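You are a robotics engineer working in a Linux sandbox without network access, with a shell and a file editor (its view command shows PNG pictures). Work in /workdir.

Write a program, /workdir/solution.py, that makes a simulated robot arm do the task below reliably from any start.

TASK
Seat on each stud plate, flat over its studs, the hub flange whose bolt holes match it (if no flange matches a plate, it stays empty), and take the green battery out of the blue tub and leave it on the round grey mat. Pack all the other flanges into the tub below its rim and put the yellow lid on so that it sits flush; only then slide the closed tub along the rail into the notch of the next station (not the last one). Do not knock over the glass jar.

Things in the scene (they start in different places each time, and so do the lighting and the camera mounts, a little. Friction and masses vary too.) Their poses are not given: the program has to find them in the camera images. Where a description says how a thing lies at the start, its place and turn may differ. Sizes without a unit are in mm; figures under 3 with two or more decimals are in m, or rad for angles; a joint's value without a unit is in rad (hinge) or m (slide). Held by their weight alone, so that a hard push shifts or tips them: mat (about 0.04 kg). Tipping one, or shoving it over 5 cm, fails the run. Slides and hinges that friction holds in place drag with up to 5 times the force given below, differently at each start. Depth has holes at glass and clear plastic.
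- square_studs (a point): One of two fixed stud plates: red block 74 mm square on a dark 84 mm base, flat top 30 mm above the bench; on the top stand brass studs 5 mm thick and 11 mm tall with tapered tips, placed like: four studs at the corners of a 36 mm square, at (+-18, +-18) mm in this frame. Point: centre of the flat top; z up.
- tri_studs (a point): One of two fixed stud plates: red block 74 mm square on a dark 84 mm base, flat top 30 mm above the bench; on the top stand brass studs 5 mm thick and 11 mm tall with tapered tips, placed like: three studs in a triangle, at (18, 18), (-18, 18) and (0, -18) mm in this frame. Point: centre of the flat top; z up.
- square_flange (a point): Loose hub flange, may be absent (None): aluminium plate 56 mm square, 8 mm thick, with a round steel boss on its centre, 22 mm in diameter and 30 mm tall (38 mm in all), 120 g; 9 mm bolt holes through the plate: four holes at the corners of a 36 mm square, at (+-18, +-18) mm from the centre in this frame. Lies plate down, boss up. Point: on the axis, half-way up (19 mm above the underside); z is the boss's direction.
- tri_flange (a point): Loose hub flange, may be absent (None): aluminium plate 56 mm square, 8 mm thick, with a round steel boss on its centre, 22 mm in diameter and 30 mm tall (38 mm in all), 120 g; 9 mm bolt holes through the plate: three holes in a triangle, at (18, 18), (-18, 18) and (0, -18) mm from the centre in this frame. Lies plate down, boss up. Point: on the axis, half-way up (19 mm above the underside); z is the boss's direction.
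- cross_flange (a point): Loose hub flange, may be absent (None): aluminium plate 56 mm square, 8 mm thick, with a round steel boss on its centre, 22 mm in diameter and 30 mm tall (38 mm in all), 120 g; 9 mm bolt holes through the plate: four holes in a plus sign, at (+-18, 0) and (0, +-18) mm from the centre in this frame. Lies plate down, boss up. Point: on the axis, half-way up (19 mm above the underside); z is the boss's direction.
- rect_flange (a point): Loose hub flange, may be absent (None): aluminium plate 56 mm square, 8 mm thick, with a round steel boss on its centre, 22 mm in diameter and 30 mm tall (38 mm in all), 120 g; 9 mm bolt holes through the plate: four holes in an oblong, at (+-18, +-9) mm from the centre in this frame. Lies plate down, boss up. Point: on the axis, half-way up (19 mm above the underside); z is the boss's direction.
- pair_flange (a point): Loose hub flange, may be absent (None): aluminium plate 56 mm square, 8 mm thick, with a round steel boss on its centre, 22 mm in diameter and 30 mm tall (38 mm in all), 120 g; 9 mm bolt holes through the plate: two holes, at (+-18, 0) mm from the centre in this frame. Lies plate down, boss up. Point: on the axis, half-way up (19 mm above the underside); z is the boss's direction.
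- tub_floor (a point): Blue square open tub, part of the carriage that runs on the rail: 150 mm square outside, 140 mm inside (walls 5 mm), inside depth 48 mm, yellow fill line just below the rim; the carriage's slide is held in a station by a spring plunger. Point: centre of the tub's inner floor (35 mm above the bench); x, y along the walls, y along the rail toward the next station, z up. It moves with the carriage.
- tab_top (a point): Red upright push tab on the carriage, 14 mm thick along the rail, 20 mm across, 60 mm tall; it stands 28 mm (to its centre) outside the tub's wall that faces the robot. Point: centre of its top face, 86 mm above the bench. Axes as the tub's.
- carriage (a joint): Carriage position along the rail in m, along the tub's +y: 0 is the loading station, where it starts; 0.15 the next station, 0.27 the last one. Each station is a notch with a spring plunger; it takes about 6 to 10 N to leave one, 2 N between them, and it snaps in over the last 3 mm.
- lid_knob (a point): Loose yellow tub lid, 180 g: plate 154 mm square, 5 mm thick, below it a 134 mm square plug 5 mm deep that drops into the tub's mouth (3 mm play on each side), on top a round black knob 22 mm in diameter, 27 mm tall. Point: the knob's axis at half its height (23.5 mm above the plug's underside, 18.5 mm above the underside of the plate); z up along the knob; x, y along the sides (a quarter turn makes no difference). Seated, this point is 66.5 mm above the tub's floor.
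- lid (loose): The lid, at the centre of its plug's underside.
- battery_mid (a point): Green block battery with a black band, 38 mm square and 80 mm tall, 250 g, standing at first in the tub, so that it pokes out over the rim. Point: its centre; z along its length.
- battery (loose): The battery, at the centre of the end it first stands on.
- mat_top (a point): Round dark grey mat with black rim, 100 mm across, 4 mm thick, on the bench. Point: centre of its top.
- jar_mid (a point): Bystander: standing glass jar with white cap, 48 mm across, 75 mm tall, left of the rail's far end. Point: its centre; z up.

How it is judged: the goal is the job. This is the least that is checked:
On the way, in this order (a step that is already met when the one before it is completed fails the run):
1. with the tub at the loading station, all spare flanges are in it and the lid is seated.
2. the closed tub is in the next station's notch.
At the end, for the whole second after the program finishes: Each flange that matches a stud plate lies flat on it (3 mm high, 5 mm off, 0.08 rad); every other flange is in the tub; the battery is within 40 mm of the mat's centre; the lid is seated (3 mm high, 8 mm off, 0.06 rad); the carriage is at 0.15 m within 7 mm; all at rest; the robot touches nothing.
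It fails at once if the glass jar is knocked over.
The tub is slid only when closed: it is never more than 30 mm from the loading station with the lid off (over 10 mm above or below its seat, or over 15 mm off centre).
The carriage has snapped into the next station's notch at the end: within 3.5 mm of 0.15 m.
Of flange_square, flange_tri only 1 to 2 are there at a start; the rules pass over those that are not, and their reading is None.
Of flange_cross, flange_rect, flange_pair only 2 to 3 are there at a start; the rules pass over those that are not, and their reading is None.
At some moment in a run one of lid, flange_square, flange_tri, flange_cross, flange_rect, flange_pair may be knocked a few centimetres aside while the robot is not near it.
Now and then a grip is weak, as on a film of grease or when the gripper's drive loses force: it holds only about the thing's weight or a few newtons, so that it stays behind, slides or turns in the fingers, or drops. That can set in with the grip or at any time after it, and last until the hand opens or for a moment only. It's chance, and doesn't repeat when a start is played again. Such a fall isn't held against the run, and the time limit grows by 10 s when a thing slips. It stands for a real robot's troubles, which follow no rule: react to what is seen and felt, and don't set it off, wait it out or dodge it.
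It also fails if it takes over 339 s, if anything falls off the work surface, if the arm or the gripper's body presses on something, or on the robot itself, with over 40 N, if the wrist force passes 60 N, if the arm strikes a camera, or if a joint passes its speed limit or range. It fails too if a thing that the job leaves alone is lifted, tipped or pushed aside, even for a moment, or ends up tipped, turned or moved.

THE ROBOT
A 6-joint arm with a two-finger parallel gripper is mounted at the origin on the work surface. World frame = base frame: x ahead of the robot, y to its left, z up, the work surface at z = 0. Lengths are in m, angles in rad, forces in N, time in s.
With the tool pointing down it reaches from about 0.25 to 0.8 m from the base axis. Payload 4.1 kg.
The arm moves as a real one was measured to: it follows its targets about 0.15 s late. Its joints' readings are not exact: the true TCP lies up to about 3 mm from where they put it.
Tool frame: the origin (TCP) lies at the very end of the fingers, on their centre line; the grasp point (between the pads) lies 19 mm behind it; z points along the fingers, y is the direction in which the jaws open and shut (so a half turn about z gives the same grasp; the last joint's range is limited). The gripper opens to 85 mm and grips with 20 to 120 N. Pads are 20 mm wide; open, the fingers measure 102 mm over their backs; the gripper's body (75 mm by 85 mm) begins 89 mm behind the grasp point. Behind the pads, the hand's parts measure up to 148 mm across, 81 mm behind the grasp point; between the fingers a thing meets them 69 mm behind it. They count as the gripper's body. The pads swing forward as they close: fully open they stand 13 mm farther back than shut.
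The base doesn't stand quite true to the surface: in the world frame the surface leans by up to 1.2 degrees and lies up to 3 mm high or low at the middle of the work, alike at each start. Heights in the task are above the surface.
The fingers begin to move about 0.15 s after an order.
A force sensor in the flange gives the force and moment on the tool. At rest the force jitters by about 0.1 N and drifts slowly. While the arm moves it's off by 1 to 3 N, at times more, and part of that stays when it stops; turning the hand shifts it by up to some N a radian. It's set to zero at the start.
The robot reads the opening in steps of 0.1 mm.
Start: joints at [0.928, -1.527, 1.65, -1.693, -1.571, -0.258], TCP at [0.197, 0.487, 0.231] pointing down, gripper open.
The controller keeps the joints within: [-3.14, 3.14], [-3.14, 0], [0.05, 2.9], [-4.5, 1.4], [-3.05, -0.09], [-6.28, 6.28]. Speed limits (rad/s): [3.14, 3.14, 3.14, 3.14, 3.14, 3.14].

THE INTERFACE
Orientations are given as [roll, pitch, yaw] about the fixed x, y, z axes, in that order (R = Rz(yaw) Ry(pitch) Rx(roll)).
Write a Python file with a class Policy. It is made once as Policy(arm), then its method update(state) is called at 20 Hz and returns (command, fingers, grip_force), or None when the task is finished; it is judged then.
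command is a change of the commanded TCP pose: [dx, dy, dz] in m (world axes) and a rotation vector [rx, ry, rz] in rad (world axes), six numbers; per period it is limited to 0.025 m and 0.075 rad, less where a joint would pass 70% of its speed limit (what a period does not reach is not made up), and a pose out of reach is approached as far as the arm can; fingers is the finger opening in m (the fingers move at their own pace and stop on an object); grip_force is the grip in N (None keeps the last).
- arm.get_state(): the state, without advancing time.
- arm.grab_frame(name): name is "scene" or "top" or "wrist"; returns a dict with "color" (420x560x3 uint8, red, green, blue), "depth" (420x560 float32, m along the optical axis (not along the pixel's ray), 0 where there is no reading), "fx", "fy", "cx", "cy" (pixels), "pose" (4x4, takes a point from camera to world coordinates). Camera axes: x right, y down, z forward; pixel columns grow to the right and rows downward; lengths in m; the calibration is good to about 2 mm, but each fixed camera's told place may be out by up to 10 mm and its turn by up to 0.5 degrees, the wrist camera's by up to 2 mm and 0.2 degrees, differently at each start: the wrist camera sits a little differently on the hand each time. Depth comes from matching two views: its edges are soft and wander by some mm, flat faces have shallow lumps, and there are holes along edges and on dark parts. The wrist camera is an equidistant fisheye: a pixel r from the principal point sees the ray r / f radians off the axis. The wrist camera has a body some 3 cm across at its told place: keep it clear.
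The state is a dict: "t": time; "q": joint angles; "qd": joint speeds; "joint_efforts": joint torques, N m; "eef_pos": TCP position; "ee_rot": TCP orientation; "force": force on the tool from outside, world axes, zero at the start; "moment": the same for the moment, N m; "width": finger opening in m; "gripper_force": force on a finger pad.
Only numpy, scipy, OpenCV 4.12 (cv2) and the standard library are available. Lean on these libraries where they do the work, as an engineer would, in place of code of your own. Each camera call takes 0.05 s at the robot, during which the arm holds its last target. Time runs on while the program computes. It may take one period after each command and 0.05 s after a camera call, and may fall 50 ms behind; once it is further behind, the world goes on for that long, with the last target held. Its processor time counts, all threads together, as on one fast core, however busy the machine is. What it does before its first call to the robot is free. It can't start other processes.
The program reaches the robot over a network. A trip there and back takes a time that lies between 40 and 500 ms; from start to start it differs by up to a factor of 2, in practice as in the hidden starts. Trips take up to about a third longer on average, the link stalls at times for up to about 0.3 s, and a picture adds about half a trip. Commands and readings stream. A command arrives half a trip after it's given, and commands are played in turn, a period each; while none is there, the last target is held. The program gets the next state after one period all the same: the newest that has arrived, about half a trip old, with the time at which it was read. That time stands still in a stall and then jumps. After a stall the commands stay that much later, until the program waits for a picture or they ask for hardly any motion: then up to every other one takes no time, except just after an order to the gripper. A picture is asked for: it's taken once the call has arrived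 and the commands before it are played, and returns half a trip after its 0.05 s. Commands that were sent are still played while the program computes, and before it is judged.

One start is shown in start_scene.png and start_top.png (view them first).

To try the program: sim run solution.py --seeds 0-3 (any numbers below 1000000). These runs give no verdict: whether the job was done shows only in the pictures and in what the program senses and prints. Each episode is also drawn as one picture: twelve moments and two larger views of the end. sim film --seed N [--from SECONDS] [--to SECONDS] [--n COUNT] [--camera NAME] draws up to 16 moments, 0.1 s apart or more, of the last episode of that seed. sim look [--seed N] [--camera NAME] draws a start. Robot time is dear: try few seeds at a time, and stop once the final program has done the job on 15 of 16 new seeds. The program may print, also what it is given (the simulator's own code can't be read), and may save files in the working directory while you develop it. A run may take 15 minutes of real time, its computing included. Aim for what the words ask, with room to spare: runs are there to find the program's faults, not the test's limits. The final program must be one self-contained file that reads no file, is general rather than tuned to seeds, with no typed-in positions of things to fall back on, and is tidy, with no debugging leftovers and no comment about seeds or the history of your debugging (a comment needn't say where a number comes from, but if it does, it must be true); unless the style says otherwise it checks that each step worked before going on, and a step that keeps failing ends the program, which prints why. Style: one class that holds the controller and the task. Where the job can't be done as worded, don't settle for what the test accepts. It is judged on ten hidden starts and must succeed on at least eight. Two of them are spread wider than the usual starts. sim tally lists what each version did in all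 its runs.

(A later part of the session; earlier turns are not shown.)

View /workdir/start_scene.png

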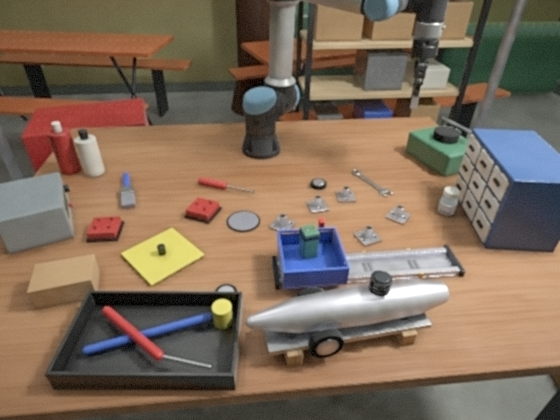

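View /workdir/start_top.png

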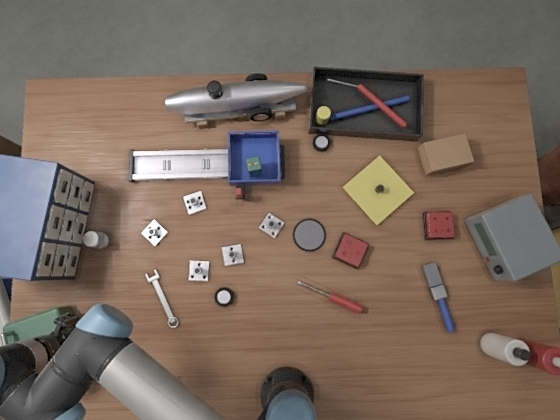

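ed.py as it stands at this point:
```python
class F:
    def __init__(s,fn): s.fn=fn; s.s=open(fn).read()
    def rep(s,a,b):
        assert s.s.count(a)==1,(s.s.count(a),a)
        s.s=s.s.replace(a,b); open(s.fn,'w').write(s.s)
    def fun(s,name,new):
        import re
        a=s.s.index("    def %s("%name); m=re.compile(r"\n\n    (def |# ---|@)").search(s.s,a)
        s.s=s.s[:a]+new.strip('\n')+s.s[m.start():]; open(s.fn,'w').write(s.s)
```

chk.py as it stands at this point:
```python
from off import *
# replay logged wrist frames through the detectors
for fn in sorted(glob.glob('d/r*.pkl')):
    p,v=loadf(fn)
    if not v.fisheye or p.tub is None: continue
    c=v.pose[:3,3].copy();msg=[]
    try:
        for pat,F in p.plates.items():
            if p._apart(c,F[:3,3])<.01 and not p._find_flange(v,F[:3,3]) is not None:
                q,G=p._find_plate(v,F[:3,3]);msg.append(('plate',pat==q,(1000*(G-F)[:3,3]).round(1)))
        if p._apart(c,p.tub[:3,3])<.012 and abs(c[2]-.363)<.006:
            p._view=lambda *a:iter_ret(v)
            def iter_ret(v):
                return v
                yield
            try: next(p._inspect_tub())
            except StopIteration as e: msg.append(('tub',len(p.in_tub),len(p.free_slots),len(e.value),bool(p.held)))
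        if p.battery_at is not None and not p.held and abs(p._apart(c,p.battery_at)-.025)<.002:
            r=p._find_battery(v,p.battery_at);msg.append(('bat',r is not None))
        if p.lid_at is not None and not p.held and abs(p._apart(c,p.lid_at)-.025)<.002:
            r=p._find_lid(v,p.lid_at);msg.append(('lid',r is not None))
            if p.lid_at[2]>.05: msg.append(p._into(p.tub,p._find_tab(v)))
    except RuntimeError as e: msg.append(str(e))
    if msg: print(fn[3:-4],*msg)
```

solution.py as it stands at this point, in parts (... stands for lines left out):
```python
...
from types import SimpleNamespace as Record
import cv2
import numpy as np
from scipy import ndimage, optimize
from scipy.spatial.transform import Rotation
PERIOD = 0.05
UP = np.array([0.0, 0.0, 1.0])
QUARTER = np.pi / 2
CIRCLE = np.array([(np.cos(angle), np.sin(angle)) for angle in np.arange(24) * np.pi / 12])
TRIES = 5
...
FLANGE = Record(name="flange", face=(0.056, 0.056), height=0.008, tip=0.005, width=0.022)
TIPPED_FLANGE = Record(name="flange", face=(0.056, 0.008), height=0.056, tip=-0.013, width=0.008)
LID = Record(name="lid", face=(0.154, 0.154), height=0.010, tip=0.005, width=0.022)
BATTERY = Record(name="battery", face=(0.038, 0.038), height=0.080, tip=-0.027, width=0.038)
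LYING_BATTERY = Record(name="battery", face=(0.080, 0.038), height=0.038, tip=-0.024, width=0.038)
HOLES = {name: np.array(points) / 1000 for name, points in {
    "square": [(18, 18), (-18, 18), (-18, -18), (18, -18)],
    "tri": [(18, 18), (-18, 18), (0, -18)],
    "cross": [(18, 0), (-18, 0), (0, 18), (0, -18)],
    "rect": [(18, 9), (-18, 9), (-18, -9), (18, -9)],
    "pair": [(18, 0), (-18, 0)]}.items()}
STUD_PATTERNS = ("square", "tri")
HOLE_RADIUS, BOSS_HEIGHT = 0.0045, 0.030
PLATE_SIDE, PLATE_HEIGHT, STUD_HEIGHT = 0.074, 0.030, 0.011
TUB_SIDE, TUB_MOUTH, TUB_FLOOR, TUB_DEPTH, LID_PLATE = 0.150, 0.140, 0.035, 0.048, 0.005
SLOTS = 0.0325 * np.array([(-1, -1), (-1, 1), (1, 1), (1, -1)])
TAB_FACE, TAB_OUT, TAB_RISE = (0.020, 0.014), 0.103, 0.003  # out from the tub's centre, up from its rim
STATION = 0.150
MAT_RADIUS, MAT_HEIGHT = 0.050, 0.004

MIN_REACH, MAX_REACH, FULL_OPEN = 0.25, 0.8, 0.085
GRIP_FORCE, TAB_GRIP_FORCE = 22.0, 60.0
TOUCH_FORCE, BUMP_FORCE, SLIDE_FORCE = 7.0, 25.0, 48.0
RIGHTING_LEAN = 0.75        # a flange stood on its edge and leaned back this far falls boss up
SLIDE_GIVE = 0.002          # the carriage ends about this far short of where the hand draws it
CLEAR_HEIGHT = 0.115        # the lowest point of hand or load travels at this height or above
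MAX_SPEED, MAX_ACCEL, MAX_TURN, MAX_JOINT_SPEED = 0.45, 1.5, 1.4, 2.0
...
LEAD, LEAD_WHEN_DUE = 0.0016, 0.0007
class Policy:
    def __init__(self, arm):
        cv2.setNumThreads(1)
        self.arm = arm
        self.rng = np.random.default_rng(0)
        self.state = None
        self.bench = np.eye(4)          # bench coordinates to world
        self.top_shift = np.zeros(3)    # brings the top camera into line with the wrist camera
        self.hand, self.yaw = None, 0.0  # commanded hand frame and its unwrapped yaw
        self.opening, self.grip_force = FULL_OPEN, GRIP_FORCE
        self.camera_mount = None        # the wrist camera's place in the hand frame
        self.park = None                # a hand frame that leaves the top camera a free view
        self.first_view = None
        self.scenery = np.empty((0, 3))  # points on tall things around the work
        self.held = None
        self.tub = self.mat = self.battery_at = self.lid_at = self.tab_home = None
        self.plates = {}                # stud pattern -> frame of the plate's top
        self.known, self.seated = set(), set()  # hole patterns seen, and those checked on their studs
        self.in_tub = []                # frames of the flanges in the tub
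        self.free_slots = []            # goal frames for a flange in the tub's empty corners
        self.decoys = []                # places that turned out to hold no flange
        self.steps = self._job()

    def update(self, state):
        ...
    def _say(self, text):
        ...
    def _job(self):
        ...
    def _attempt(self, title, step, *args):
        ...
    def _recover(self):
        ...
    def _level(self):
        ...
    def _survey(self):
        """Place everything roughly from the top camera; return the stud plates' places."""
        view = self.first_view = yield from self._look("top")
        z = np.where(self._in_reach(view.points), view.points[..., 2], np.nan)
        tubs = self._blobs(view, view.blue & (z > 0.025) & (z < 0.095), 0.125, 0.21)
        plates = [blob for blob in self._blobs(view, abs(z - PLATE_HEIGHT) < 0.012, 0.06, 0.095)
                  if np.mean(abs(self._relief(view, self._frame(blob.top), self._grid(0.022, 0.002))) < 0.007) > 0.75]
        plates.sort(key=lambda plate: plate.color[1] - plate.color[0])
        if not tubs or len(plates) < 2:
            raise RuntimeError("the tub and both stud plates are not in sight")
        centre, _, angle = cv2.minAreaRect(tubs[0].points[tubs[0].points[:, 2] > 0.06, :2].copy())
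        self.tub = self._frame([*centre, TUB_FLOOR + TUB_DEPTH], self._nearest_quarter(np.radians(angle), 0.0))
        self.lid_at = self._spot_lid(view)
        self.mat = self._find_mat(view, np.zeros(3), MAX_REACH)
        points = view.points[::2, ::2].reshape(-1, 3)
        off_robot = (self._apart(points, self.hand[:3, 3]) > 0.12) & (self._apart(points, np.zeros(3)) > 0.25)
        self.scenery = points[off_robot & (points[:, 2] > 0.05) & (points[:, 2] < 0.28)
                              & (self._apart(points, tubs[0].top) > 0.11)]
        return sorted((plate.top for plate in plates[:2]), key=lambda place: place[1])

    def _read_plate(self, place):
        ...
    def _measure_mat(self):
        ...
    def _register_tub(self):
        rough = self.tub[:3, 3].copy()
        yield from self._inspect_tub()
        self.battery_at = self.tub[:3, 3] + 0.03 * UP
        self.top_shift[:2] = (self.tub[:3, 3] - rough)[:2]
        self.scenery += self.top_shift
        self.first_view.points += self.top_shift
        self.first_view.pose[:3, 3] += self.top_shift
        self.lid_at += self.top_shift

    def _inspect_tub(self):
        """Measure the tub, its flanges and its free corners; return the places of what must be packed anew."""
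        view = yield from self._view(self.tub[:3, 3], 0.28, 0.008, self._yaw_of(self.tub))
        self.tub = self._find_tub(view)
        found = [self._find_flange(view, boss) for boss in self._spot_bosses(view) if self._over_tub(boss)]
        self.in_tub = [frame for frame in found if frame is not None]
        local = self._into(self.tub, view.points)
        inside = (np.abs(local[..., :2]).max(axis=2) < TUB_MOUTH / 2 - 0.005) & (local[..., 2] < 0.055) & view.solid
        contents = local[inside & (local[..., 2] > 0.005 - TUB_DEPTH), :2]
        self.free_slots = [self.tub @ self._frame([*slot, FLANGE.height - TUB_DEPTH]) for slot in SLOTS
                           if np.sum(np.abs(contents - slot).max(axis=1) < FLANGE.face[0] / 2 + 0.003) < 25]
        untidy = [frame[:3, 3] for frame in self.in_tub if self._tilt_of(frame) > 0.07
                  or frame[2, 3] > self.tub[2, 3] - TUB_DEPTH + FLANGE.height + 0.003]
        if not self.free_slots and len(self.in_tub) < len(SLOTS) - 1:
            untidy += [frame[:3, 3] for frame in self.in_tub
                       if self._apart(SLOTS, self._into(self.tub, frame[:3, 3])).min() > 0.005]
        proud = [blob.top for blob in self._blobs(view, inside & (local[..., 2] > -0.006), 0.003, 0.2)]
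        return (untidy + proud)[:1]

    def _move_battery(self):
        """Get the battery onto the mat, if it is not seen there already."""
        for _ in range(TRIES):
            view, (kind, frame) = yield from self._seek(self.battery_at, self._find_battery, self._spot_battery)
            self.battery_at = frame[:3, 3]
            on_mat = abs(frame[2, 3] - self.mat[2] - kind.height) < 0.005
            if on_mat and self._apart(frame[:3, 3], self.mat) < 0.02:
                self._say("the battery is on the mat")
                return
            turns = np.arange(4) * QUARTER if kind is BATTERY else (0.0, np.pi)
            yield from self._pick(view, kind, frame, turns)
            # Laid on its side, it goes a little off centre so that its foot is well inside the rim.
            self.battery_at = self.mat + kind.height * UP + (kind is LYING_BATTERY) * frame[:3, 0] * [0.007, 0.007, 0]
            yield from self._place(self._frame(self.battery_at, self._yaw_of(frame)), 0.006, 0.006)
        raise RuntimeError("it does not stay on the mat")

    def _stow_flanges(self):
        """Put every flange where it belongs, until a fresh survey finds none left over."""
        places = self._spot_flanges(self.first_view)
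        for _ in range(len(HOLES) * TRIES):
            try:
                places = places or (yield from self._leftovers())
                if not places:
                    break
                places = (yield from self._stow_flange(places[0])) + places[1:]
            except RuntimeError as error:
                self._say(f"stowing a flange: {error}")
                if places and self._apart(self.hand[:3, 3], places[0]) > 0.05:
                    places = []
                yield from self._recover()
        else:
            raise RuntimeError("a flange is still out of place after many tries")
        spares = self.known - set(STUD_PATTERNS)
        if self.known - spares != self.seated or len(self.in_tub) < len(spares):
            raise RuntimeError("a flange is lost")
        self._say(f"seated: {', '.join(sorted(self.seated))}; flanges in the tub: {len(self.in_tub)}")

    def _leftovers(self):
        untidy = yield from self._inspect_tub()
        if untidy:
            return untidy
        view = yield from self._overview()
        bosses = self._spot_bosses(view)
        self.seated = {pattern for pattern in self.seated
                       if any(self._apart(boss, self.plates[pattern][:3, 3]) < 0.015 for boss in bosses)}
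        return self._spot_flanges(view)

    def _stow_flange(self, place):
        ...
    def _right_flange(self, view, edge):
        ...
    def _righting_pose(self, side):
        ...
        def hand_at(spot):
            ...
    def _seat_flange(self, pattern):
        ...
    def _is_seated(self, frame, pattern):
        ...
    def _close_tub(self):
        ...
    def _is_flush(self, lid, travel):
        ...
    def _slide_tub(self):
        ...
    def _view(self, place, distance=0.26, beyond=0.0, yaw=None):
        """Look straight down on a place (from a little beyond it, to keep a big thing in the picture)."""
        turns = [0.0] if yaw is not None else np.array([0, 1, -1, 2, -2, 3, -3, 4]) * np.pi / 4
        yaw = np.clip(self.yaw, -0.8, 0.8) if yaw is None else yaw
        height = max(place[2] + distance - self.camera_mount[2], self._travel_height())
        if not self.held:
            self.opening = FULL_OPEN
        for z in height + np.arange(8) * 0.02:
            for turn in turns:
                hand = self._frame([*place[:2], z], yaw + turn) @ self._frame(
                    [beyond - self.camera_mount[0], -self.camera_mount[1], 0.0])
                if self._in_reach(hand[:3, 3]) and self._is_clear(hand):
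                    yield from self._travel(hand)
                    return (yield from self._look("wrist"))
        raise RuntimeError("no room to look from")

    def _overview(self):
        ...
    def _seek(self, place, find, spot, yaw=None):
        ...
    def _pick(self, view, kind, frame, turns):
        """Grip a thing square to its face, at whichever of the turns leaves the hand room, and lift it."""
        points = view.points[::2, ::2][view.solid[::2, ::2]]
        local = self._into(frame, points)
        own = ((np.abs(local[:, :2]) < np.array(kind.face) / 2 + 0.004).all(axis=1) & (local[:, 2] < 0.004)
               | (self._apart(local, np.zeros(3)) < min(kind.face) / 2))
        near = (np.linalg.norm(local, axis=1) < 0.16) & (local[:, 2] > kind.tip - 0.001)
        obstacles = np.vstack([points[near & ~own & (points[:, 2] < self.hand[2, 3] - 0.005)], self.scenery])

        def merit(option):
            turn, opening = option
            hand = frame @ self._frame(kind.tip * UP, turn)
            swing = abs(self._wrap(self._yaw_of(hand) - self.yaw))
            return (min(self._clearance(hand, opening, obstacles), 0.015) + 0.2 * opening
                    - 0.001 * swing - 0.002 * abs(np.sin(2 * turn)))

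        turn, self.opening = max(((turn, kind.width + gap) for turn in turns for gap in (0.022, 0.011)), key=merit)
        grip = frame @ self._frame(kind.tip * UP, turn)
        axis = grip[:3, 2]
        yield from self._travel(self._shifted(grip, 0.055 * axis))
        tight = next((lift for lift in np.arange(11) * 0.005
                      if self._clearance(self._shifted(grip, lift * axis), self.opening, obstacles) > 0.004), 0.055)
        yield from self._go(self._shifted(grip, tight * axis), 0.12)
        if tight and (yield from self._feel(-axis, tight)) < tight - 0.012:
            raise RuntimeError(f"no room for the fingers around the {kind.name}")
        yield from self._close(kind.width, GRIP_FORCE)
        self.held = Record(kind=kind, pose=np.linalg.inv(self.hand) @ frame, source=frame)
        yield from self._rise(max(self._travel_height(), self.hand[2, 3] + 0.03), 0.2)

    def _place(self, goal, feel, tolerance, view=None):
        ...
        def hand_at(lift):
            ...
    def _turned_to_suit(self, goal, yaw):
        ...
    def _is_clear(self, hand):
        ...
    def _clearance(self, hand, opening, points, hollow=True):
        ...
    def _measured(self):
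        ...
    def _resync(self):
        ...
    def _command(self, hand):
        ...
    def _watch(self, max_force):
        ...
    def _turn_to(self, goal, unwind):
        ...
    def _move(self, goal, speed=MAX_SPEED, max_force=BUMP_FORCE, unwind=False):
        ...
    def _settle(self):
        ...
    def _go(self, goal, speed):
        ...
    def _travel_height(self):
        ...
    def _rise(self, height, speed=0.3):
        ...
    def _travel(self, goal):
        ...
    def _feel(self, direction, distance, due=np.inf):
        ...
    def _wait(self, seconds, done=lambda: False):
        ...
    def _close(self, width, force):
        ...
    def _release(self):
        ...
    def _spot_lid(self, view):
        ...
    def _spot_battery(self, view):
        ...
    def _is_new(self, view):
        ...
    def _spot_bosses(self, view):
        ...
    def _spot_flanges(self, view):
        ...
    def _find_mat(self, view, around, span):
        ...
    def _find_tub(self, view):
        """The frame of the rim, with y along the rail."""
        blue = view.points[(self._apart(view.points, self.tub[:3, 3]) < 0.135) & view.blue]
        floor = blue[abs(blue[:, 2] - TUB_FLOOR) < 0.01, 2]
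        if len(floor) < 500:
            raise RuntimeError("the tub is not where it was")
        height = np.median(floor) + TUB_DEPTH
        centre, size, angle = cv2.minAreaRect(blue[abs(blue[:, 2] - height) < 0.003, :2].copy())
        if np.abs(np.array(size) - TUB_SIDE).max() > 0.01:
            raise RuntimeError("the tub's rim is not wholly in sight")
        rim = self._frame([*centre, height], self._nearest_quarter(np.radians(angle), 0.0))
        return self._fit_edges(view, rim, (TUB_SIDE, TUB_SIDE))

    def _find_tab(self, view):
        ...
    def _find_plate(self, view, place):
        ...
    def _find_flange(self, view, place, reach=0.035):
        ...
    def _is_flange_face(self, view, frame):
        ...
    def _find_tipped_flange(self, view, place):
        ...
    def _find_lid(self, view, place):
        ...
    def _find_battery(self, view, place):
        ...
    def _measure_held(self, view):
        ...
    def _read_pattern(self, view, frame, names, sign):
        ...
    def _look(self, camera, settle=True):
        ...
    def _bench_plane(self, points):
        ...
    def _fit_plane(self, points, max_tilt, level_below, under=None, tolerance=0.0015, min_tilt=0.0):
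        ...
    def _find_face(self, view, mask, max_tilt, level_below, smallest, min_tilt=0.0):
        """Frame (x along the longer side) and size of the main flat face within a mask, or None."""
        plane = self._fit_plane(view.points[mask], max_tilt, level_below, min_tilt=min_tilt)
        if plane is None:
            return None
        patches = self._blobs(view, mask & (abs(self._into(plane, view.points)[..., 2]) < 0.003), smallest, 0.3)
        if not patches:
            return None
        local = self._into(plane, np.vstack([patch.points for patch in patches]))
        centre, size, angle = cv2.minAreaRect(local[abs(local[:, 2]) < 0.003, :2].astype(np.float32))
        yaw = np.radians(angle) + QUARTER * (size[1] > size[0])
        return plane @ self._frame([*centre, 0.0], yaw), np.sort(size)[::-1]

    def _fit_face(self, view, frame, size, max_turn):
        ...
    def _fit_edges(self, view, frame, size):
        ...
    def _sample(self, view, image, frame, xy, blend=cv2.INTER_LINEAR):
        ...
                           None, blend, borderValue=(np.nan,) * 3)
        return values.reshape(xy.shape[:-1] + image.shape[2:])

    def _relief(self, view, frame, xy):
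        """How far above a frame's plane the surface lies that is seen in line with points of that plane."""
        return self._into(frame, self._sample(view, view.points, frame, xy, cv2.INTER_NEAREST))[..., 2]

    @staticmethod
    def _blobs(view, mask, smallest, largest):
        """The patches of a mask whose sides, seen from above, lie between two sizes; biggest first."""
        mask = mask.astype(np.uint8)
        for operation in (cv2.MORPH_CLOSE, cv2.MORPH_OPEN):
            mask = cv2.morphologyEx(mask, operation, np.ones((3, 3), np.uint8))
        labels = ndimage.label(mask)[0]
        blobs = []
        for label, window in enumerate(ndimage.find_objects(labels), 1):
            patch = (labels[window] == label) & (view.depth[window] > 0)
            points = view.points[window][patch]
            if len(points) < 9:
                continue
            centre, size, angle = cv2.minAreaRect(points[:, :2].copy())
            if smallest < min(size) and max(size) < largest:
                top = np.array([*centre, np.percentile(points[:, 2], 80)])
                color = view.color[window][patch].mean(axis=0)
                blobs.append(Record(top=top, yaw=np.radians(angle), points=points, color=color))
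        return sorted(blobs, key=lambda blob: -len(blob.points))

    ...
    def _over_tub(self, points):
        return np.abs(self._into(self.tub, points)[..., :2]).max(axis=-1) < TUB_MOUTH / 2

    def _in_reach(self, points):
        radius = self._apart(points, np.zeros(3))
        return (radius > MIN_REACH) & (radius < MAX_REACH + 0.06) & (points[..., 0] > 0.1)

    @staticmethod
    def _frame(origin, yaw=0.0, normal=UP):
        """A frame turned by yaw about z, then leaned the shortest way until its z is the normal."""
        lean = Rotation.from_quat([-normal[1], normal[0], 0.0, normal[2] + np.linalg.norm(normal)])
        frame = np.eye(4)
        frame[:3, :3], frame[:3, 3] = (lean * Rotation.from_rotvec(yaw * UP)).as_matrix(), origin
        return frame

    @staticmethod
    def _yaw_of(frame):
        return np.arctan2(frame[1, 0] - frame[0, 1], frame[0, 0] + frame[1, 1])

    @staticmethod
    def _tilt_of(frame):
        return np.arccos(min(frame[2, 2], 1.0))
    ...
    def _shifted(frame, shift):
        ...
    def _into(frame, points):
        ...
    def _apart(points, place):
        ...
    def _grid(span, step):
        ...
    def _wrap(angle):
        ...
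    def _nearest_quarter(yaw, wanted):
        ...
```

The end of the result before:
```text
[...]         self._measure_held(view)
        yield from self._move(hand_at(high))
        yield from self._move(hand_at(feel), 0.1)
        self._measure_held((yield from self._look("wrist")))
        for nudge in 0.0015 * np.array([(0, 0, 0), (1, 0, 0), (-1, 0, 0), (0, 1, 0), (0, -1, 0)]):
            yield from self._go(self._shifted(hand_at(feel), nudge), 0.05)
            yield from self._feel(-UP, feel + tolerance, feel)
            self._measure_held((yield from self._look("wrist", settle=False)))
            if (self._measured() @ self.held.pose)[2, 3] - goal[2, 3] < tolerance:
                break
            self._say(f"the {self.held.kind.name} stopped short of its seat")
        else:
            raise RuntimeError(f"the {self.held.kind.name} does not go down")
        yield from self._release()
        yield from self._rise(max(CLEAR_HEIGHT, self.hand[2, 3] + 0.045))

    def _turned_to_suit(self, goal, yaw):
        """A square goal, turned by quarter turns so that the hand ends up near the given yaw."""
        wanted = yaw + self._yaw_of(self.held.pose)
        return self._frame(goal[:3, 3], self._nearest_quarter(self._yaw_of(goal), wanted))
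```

```bash
cd /workdir; python3 - <<'E'
from ed import F
f=F('solution.py')
f.rep("""            self.battery_at = frame[:3, 3]
""","""            self.battery_at = frame[:3, 3]
            if self._apart(view.pose[:3, 3], self.mat) < 0.05:
                self.mat = self._find_mat(view, self.mat, 0.11, view.green | (view.points[..., 2] > 0.03))
""")
f.fun("_find_mat",'''
    def _find_mat(self, view, around, span, cover=None):
        """The centre of the flat grey disc that stands out best; cover masks things that may hide part of it."""
        step = 0.002
        plane, grid = self._frame([*around[:2], MAT_HEIGHT]), self._grid(span, step)
        relief = self._relief(view, plane, grid)
        flat_grey = np.nan_to_num(self._sample(view, view.cool_grey, plane, grid)) * ~(abs(relief) > 0.009)
        seen = np.ones_like(flat_grey) if cover is None else np.nan_to_num(self._sample(view, ~cover, plane, grid))
        radius = np.linalg.norm(self._grid(MAT_RADIUS + 0.016, step), axis=2)
        disc, ring = (cv2.filter2D(flat_grey * seen, -1, zone / zone.sum())
                      / np.maximum(cv2.filter2D(seen, -1, zone / zone.sum()), 0.3)
                      for zone in (radius < MAT_RADIUS, abs(radius - MAT_RADIUS - 0.008) < 0.008))
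        centre = grid.reshape(-1, 2)[(disc - ring).argmax()]
        heights = relief[(self._apart(grid, centre) < MAT_RADIUS - 0.005) & (abs(relief) < 0.009)]
        if (disc - ring).max() < 0.55 or not len(heights):
            raise RuntimeError("the mat is not in sight")
        return plane[:3, 3] + [*centre, np.median(heights)]
''')
f.rep("        self.in_tub = []                # frames of the flanges in the tub","        self.packed = 0                 # number of flanges in the tub")
f.fun("_inspect_tub",'''
    def _inspect_tub(self):
        """Measure the tub, count its flanges and find its free corners; return places to be packed anew."""
        view = yield from self._view(self.tub[:3, 3], 0.28, 0.008, self._yaw_of(self.tub))
        self.tub = self._find_tub(view)
        floor, step = self._shifted(self.tub, -TUB_DEPTH * UP), 0.002
        covered = self._relief(view, floor, self._grid(TUB_MOUTH / 2 - 0.004, step)) > 0.005
        self.packed = round(covered.sum() * step ** 2 / np.prod(FLANGE.face))
        local = self._into(floor, view.points)
        inside = (np.abs(local[..., :2]).max(axis=2) < TUB_MOUTH / 2 - 0.005) & (local[..., 2] < 0.1) & view.solid
        contents = local[inside & (local[..., 2] > 0.005), :2]
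        self.free_slots = [floor @ self._frame([*slot, FLANGE.height]) for slot in SLOTS
                           if np.sum(np.abs(contents - slot).max(axis=1) < FLANGE.face[0] / 2 + 0.003) < 25]
        bosses = sorted((boss for boss in self._spot_bosses(view) if self._over_tub(boss)),
                        key=lambda boss: np.abs(self._into(floor, boss)[:2]).max())
        proud = self._blobs(view, inside & (local[..., 2] > TUB_DEPTH - LID_PLUG - 0.001), 0.003, 0.2)
        in_the_way = bosses if not self.free_slots and self.packed < len(HOLES) - len(STUD_PATTERNS) else []
        return ([blob.top for blob in proud] + in_the_way)[:1]
''')
f.rep("TUB_SIDE, TUB_MOUTH, TUB_FLOOR, TUB_DEPTH, LID_PLATE = 0.150, 0.140, 0.035, 0.048, 0.005","TUB_SIDE, TUB_MOUTH, TUB_FLOOR, TUB_DEPTH = 0.150, 0.140, 0.035, 0.048\nLID_PLATE, LID_PLUG = 0.005, 0.005")
f.rep("len(self.in_tub) < len(spares)","self.packed < len(spares)");f.rep("{len(self.in_tub)}","{self.packed}")
f.rep("""        bosses = self._spot_bosses(view)
        self.seated = {pattern for pattern in self.seated
                       if any(self._apart(boss, self.plates[pattern][:3, 3]) < 0.015 for boss in bosses)}
""","""        raised = view.points[view.points[..., 2] > PLATE_HEIGHT + FLANGE.height + BOSS_HEIGHT / 2]
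        self.seated = {pattern for pattern in self.seated
                       if self._apart(raised, self.plates[pattern][:3, 3]).min() < 0.012}
""")
f.rep("    def _leftovers(self):\n",'    def _leftovers(self):\n        """The places, in the tub or else on the bench, where a flange still needs handling."""\n')
f.rep("""        turns = [0.0] if yaw is not None else np.array([0, 1, -1, 2, -2, 3, -3, 4]) * np.pi / 4
        yaw = np.clip(self.yaw, -0.8, 0.8) if yaw is None else yaw
""","""        options = [(0.02 * level, eighth * np.pi / 4) for level in range(8) for eighth in (0, 1, -1, 2, -2, 3, -3, 4)]
        if yaw is None:
            yaw = np.clip(self.yaw, -0.8, 0.8)
        else:
            options.sort(key=lambda option: abs(option[1]))
""")
f.rep("""        for z in height + np.arange(8) * 0.02:
            for turn in turns:
                hand = self._frame([*place[:2], z], yaw + turn) @ self._frame(
                    [beyond - self.camera_mount[0], -self.camera_mount[1], 0.0])
                if self._in_reach(hand[:3, 3]) and self._is_clear(hand):
                    yield from self._travel(hand)
                    return (yield from self._look("wrist"))
""","""        offset = self._frame([beyond - self.camera_mount[0], -self.camera_mount[1], 0.0])
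        for rise, turn in options:
            hand = self._frame([*place[:2], height + rise], yaw + turn) @ offset
            if self._in_reach(hand[:3, 3]) and self._is_clear(hand):
                yield from self._travel(hand)
                return (yield from self._look("wrist"))
""")
f.rep("""self.hand[2, 3] + 0.03), 0.2)
""","""self.hand[2, 3] + 0.03), 0.2)
        yield from self._settle()
""")
f.rep("cv2.minAreaRect(tubs[0].points[tubs[0].points[:, 2] > 0.06, :2].copy())","self._rectangle(tubs[0].points[tubs[0].points[:, 2] > 0.06])")
f.rep("centre, _, angle = self._rect","centre, _, yaw = self._rect")
f.rep("TUB_DEPTH], self._nearest_quarter(np.radians(angle), 0.0))","TUB_DEPTH], self._nearest_quarter(yaw, 0.0))")
f.rep("centre, size, angle = cv2.minAreaRect(blue[abs(blue[:, 2] - height) < 0.003, :2].copy())","centre, size, yaw = self._rectangle(blue[abs(blue[:, 2] - height) < 0.003])")
f.rep("np.abs(np.array(size) - TUB_SIDE)","np.abs(size - TUB_SIDE)")
f.rep("height], self._nearest_quarter(np.radians(angle), 0.0))","height], self._nearest_quarter(yaw, 0.0))")
f.rep("""        blue = view.points[(self._apart(view.points, self.tub[:3, 3]) < 0.135) & view.blue]
""","""        blobs = self._blobs(view, (self._apart(view.points, self.tub[:3, 3]) < 0.135) & view.blue, 0.1, 0.3)
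        blue = blobs[0].points if blobs else np.empty((0, 3))
""")
f.rep("""        centre, size, angle = cv2.minAreaRect(local[abs(local[:, 2]) < 0.003, :2].astype(np.float32))
        yaw = np.radians(angle) + QUARTER * (size[1] > size[0])
        return plane @ self._frame([*centre, 0.0], yaw), np.sort(size)[::-1]
""","""        centre, size, yaw = self._rectangle(local[abs(local[:, 2]) < 0.003])
        return plane @ self._frame([*centre, 0.0], yaw), size
""")
f.rep("centre, size, angle = cv2.minAreaRect(points[:, :2].copy())","centre, size, yaw = self._rectangle(points)")
f.rep("yaw=np.radians(angle), points","yaw=yaw, points")
f.rep("    @staticmethod\n    def _blobs(view,","    def _blobs(self, view,")
f.rep("    @staticmethod\n    def _yaw_of",'''    @staticmethod
    def _rectangle(points):
        """Centre, sides (longer first) and yaw of the longer side of the smallest rectangle round some points."""
        if not len(points):
            return np.zeros(2), np.zeros(2), 0.0
        centre, size, angle = cv2.minAreaRect(np.ascontiguousarray(points[:, :2], np.float32))
        return np.array(centre), np.sort(size)[::-1], np.radians(angle) + QUARTER * (size[1] > size[0])

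    @staticmethod
    def _yaw_of''')
f.rep("plate.color[1] - plate.color[0])","plate.color[1] - plate.color[0])  # reddest first")
g=F('chk.py');g.rep("len(p.in_tub)","p.packed");g.rep("msg.append(('bat',r is not None))","msg.append(('bat',r is not None,p._apart(c,p.mat)<.05 and p._find_mat(v,p.mat,.11,v.green|(v.points[...,2]>.03))-p.mat))")
E
python3 surv.py | grep -v '\[\]$'; python3 chk.py | grep -v -e plate -e lid | awk '{$1="";print}' | sort | uniq -c; awk 'length>120' solution.py; sim run solution.py --seeds 200-203
```

```text
      2  ('bat', True, array([ 0. , -0.002 , 0.0002]))
      1  ('bat', True, array([ 0. , -0.002 , 0.0003]))
      1  ('bat', True, array([ 0. , 0. , -0.0001]))
      1  ('bat', True, array([ 0., 0., -0.]))
      1  ('bat', True, array([ 0.002 , -0.002 , 0.0002]))
      1  ('bat', True, array([0. , 0. , 0.0001]))
      1  ('bat', True, array([0. , 0. , 0.0002]))
      4  ('bat', True, np.False_)
      4  ('tub', 0, 4, 0, True)
      2  ('tub', 1, 0, 1, False)
      2  ('tub', 1, 2, 1, False)
      4  ('tub', 1, 3, 0, False)
      4  ('tub', 1, 3, 0, True)
      4  ('tub', 2, 2, 0, False)
      4  ('tub', 2, 2, 0, True)
      8  ('tub', 3, 1, 0, False)
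seed 200: ran (135.11 s, 1.65 s of it while the program computed)
  peaks (forces smoothed over 0.04 s; joint_speed as a share of its limit): {'wrist_N': 18.18, 'joint_speed': 0.47}
  printed:
    [ 25.7 s] the battery is on the mat
    [ 42.9 s] the tri flange is seated
    [ 58.4 s] put the rect flange in the tub
    [ 74.5 s] put the pair flange in the tub
    [ 94.8 s] the square flange is seated
    [101.4 s] seated: square, tri; flanges in the tub: 2
    [104.5 s] the battery is on the mat
    [119.4 s] the lid is flush
    [133.8 s] the closed tub is 150.6 mm along the rail
    [133.8 s] job done
seed 201: ran (136.42 s, 2.09 s of it while the program computed)
  peaks (forces smoothed over 0.04 s; joint_speed as a share of its limit): {'wrist_N': 17.02, 'joint_speed': 0.5}
  printed:
    [ 25.8 s] the battery is on the mat
    [ 43.4 s] the tri flange is seated
    [ 60.5 s] put the rect flange in the tub
    [ 77.9 s] put the pair flange in the tub
    [ 97.0 s] put the cross flange in the tub
    [103.2 s] seated: tri; flanges in the tub: 3
    [105.7 s] the battery is on the mat
    [120.7 s] the lid is flush
    [135.1 s] the closed tub is 150.2 mm along the rail
    [135.1 s] job done
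seed 202: ran (156.27 s, 1.66 s of it while the program computed)
  peaks (forces smoothed over 0.04 s; joint_speed as a share of its limit): {'wrist_N': 16.98, 'joint_speed': 0.55}
  printed:
    [ 26.1 s] the battery is on the mat
    [ 40.8 s] put the rect flange in the tub
    [ 57.5 s] put the cross flange in the tub
    [ 74.4 s] put the pair flange in the tub
    [ 95.8 s] the tri flange is seated
    [117.5 s] the square flange is seated
    [123.7 s] seated: square, tri; flanges in the tub: 3
    [125.8 s] the battery is on the mat
    [140.7 s] the lid is flush
    [154.9 s] the closed tub is 151.4 mm along the rail
    [154.9 s] job done
seed 203: ran (160.82 s, 1.77 s of it while the program computed)
  peaks (forces smoothed over 0.04 s; joint_speed as a share of its limit): {'wrist_N': 17.46, 'joint_speed': 0.48}
  printed:
    [ 26.5 s] the battery is on the mat
    [ 41.6 s] put the cross flange in the tub
    [ 59.8 s] put the pair flange in the tub
    [ 77.7 s] put the rect flange in the tub
    [ 97.7 s] the square flange is seated
    [118.9 s] the tri flange is seated
    [127.1 s] seated: square, tri; flanges in the tub: 3
    [129.8 s] the battery is on the mat
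    [145.1 s] the lid is flush
    [159.5 s] the closed tub is 149.0 mm along the rail
    [159.5 s] job done
seed 200 drawn, picture: /workdir/pics/film_71_200.png
seed 201 drawn, picture: /workdir/pics/film_71_201.png
seed 202 drawn, picture: /workdir/pics/film_71_202.png
seed 203 drawn, picture: /workdir/pics/film_71_203.png
4 run
```

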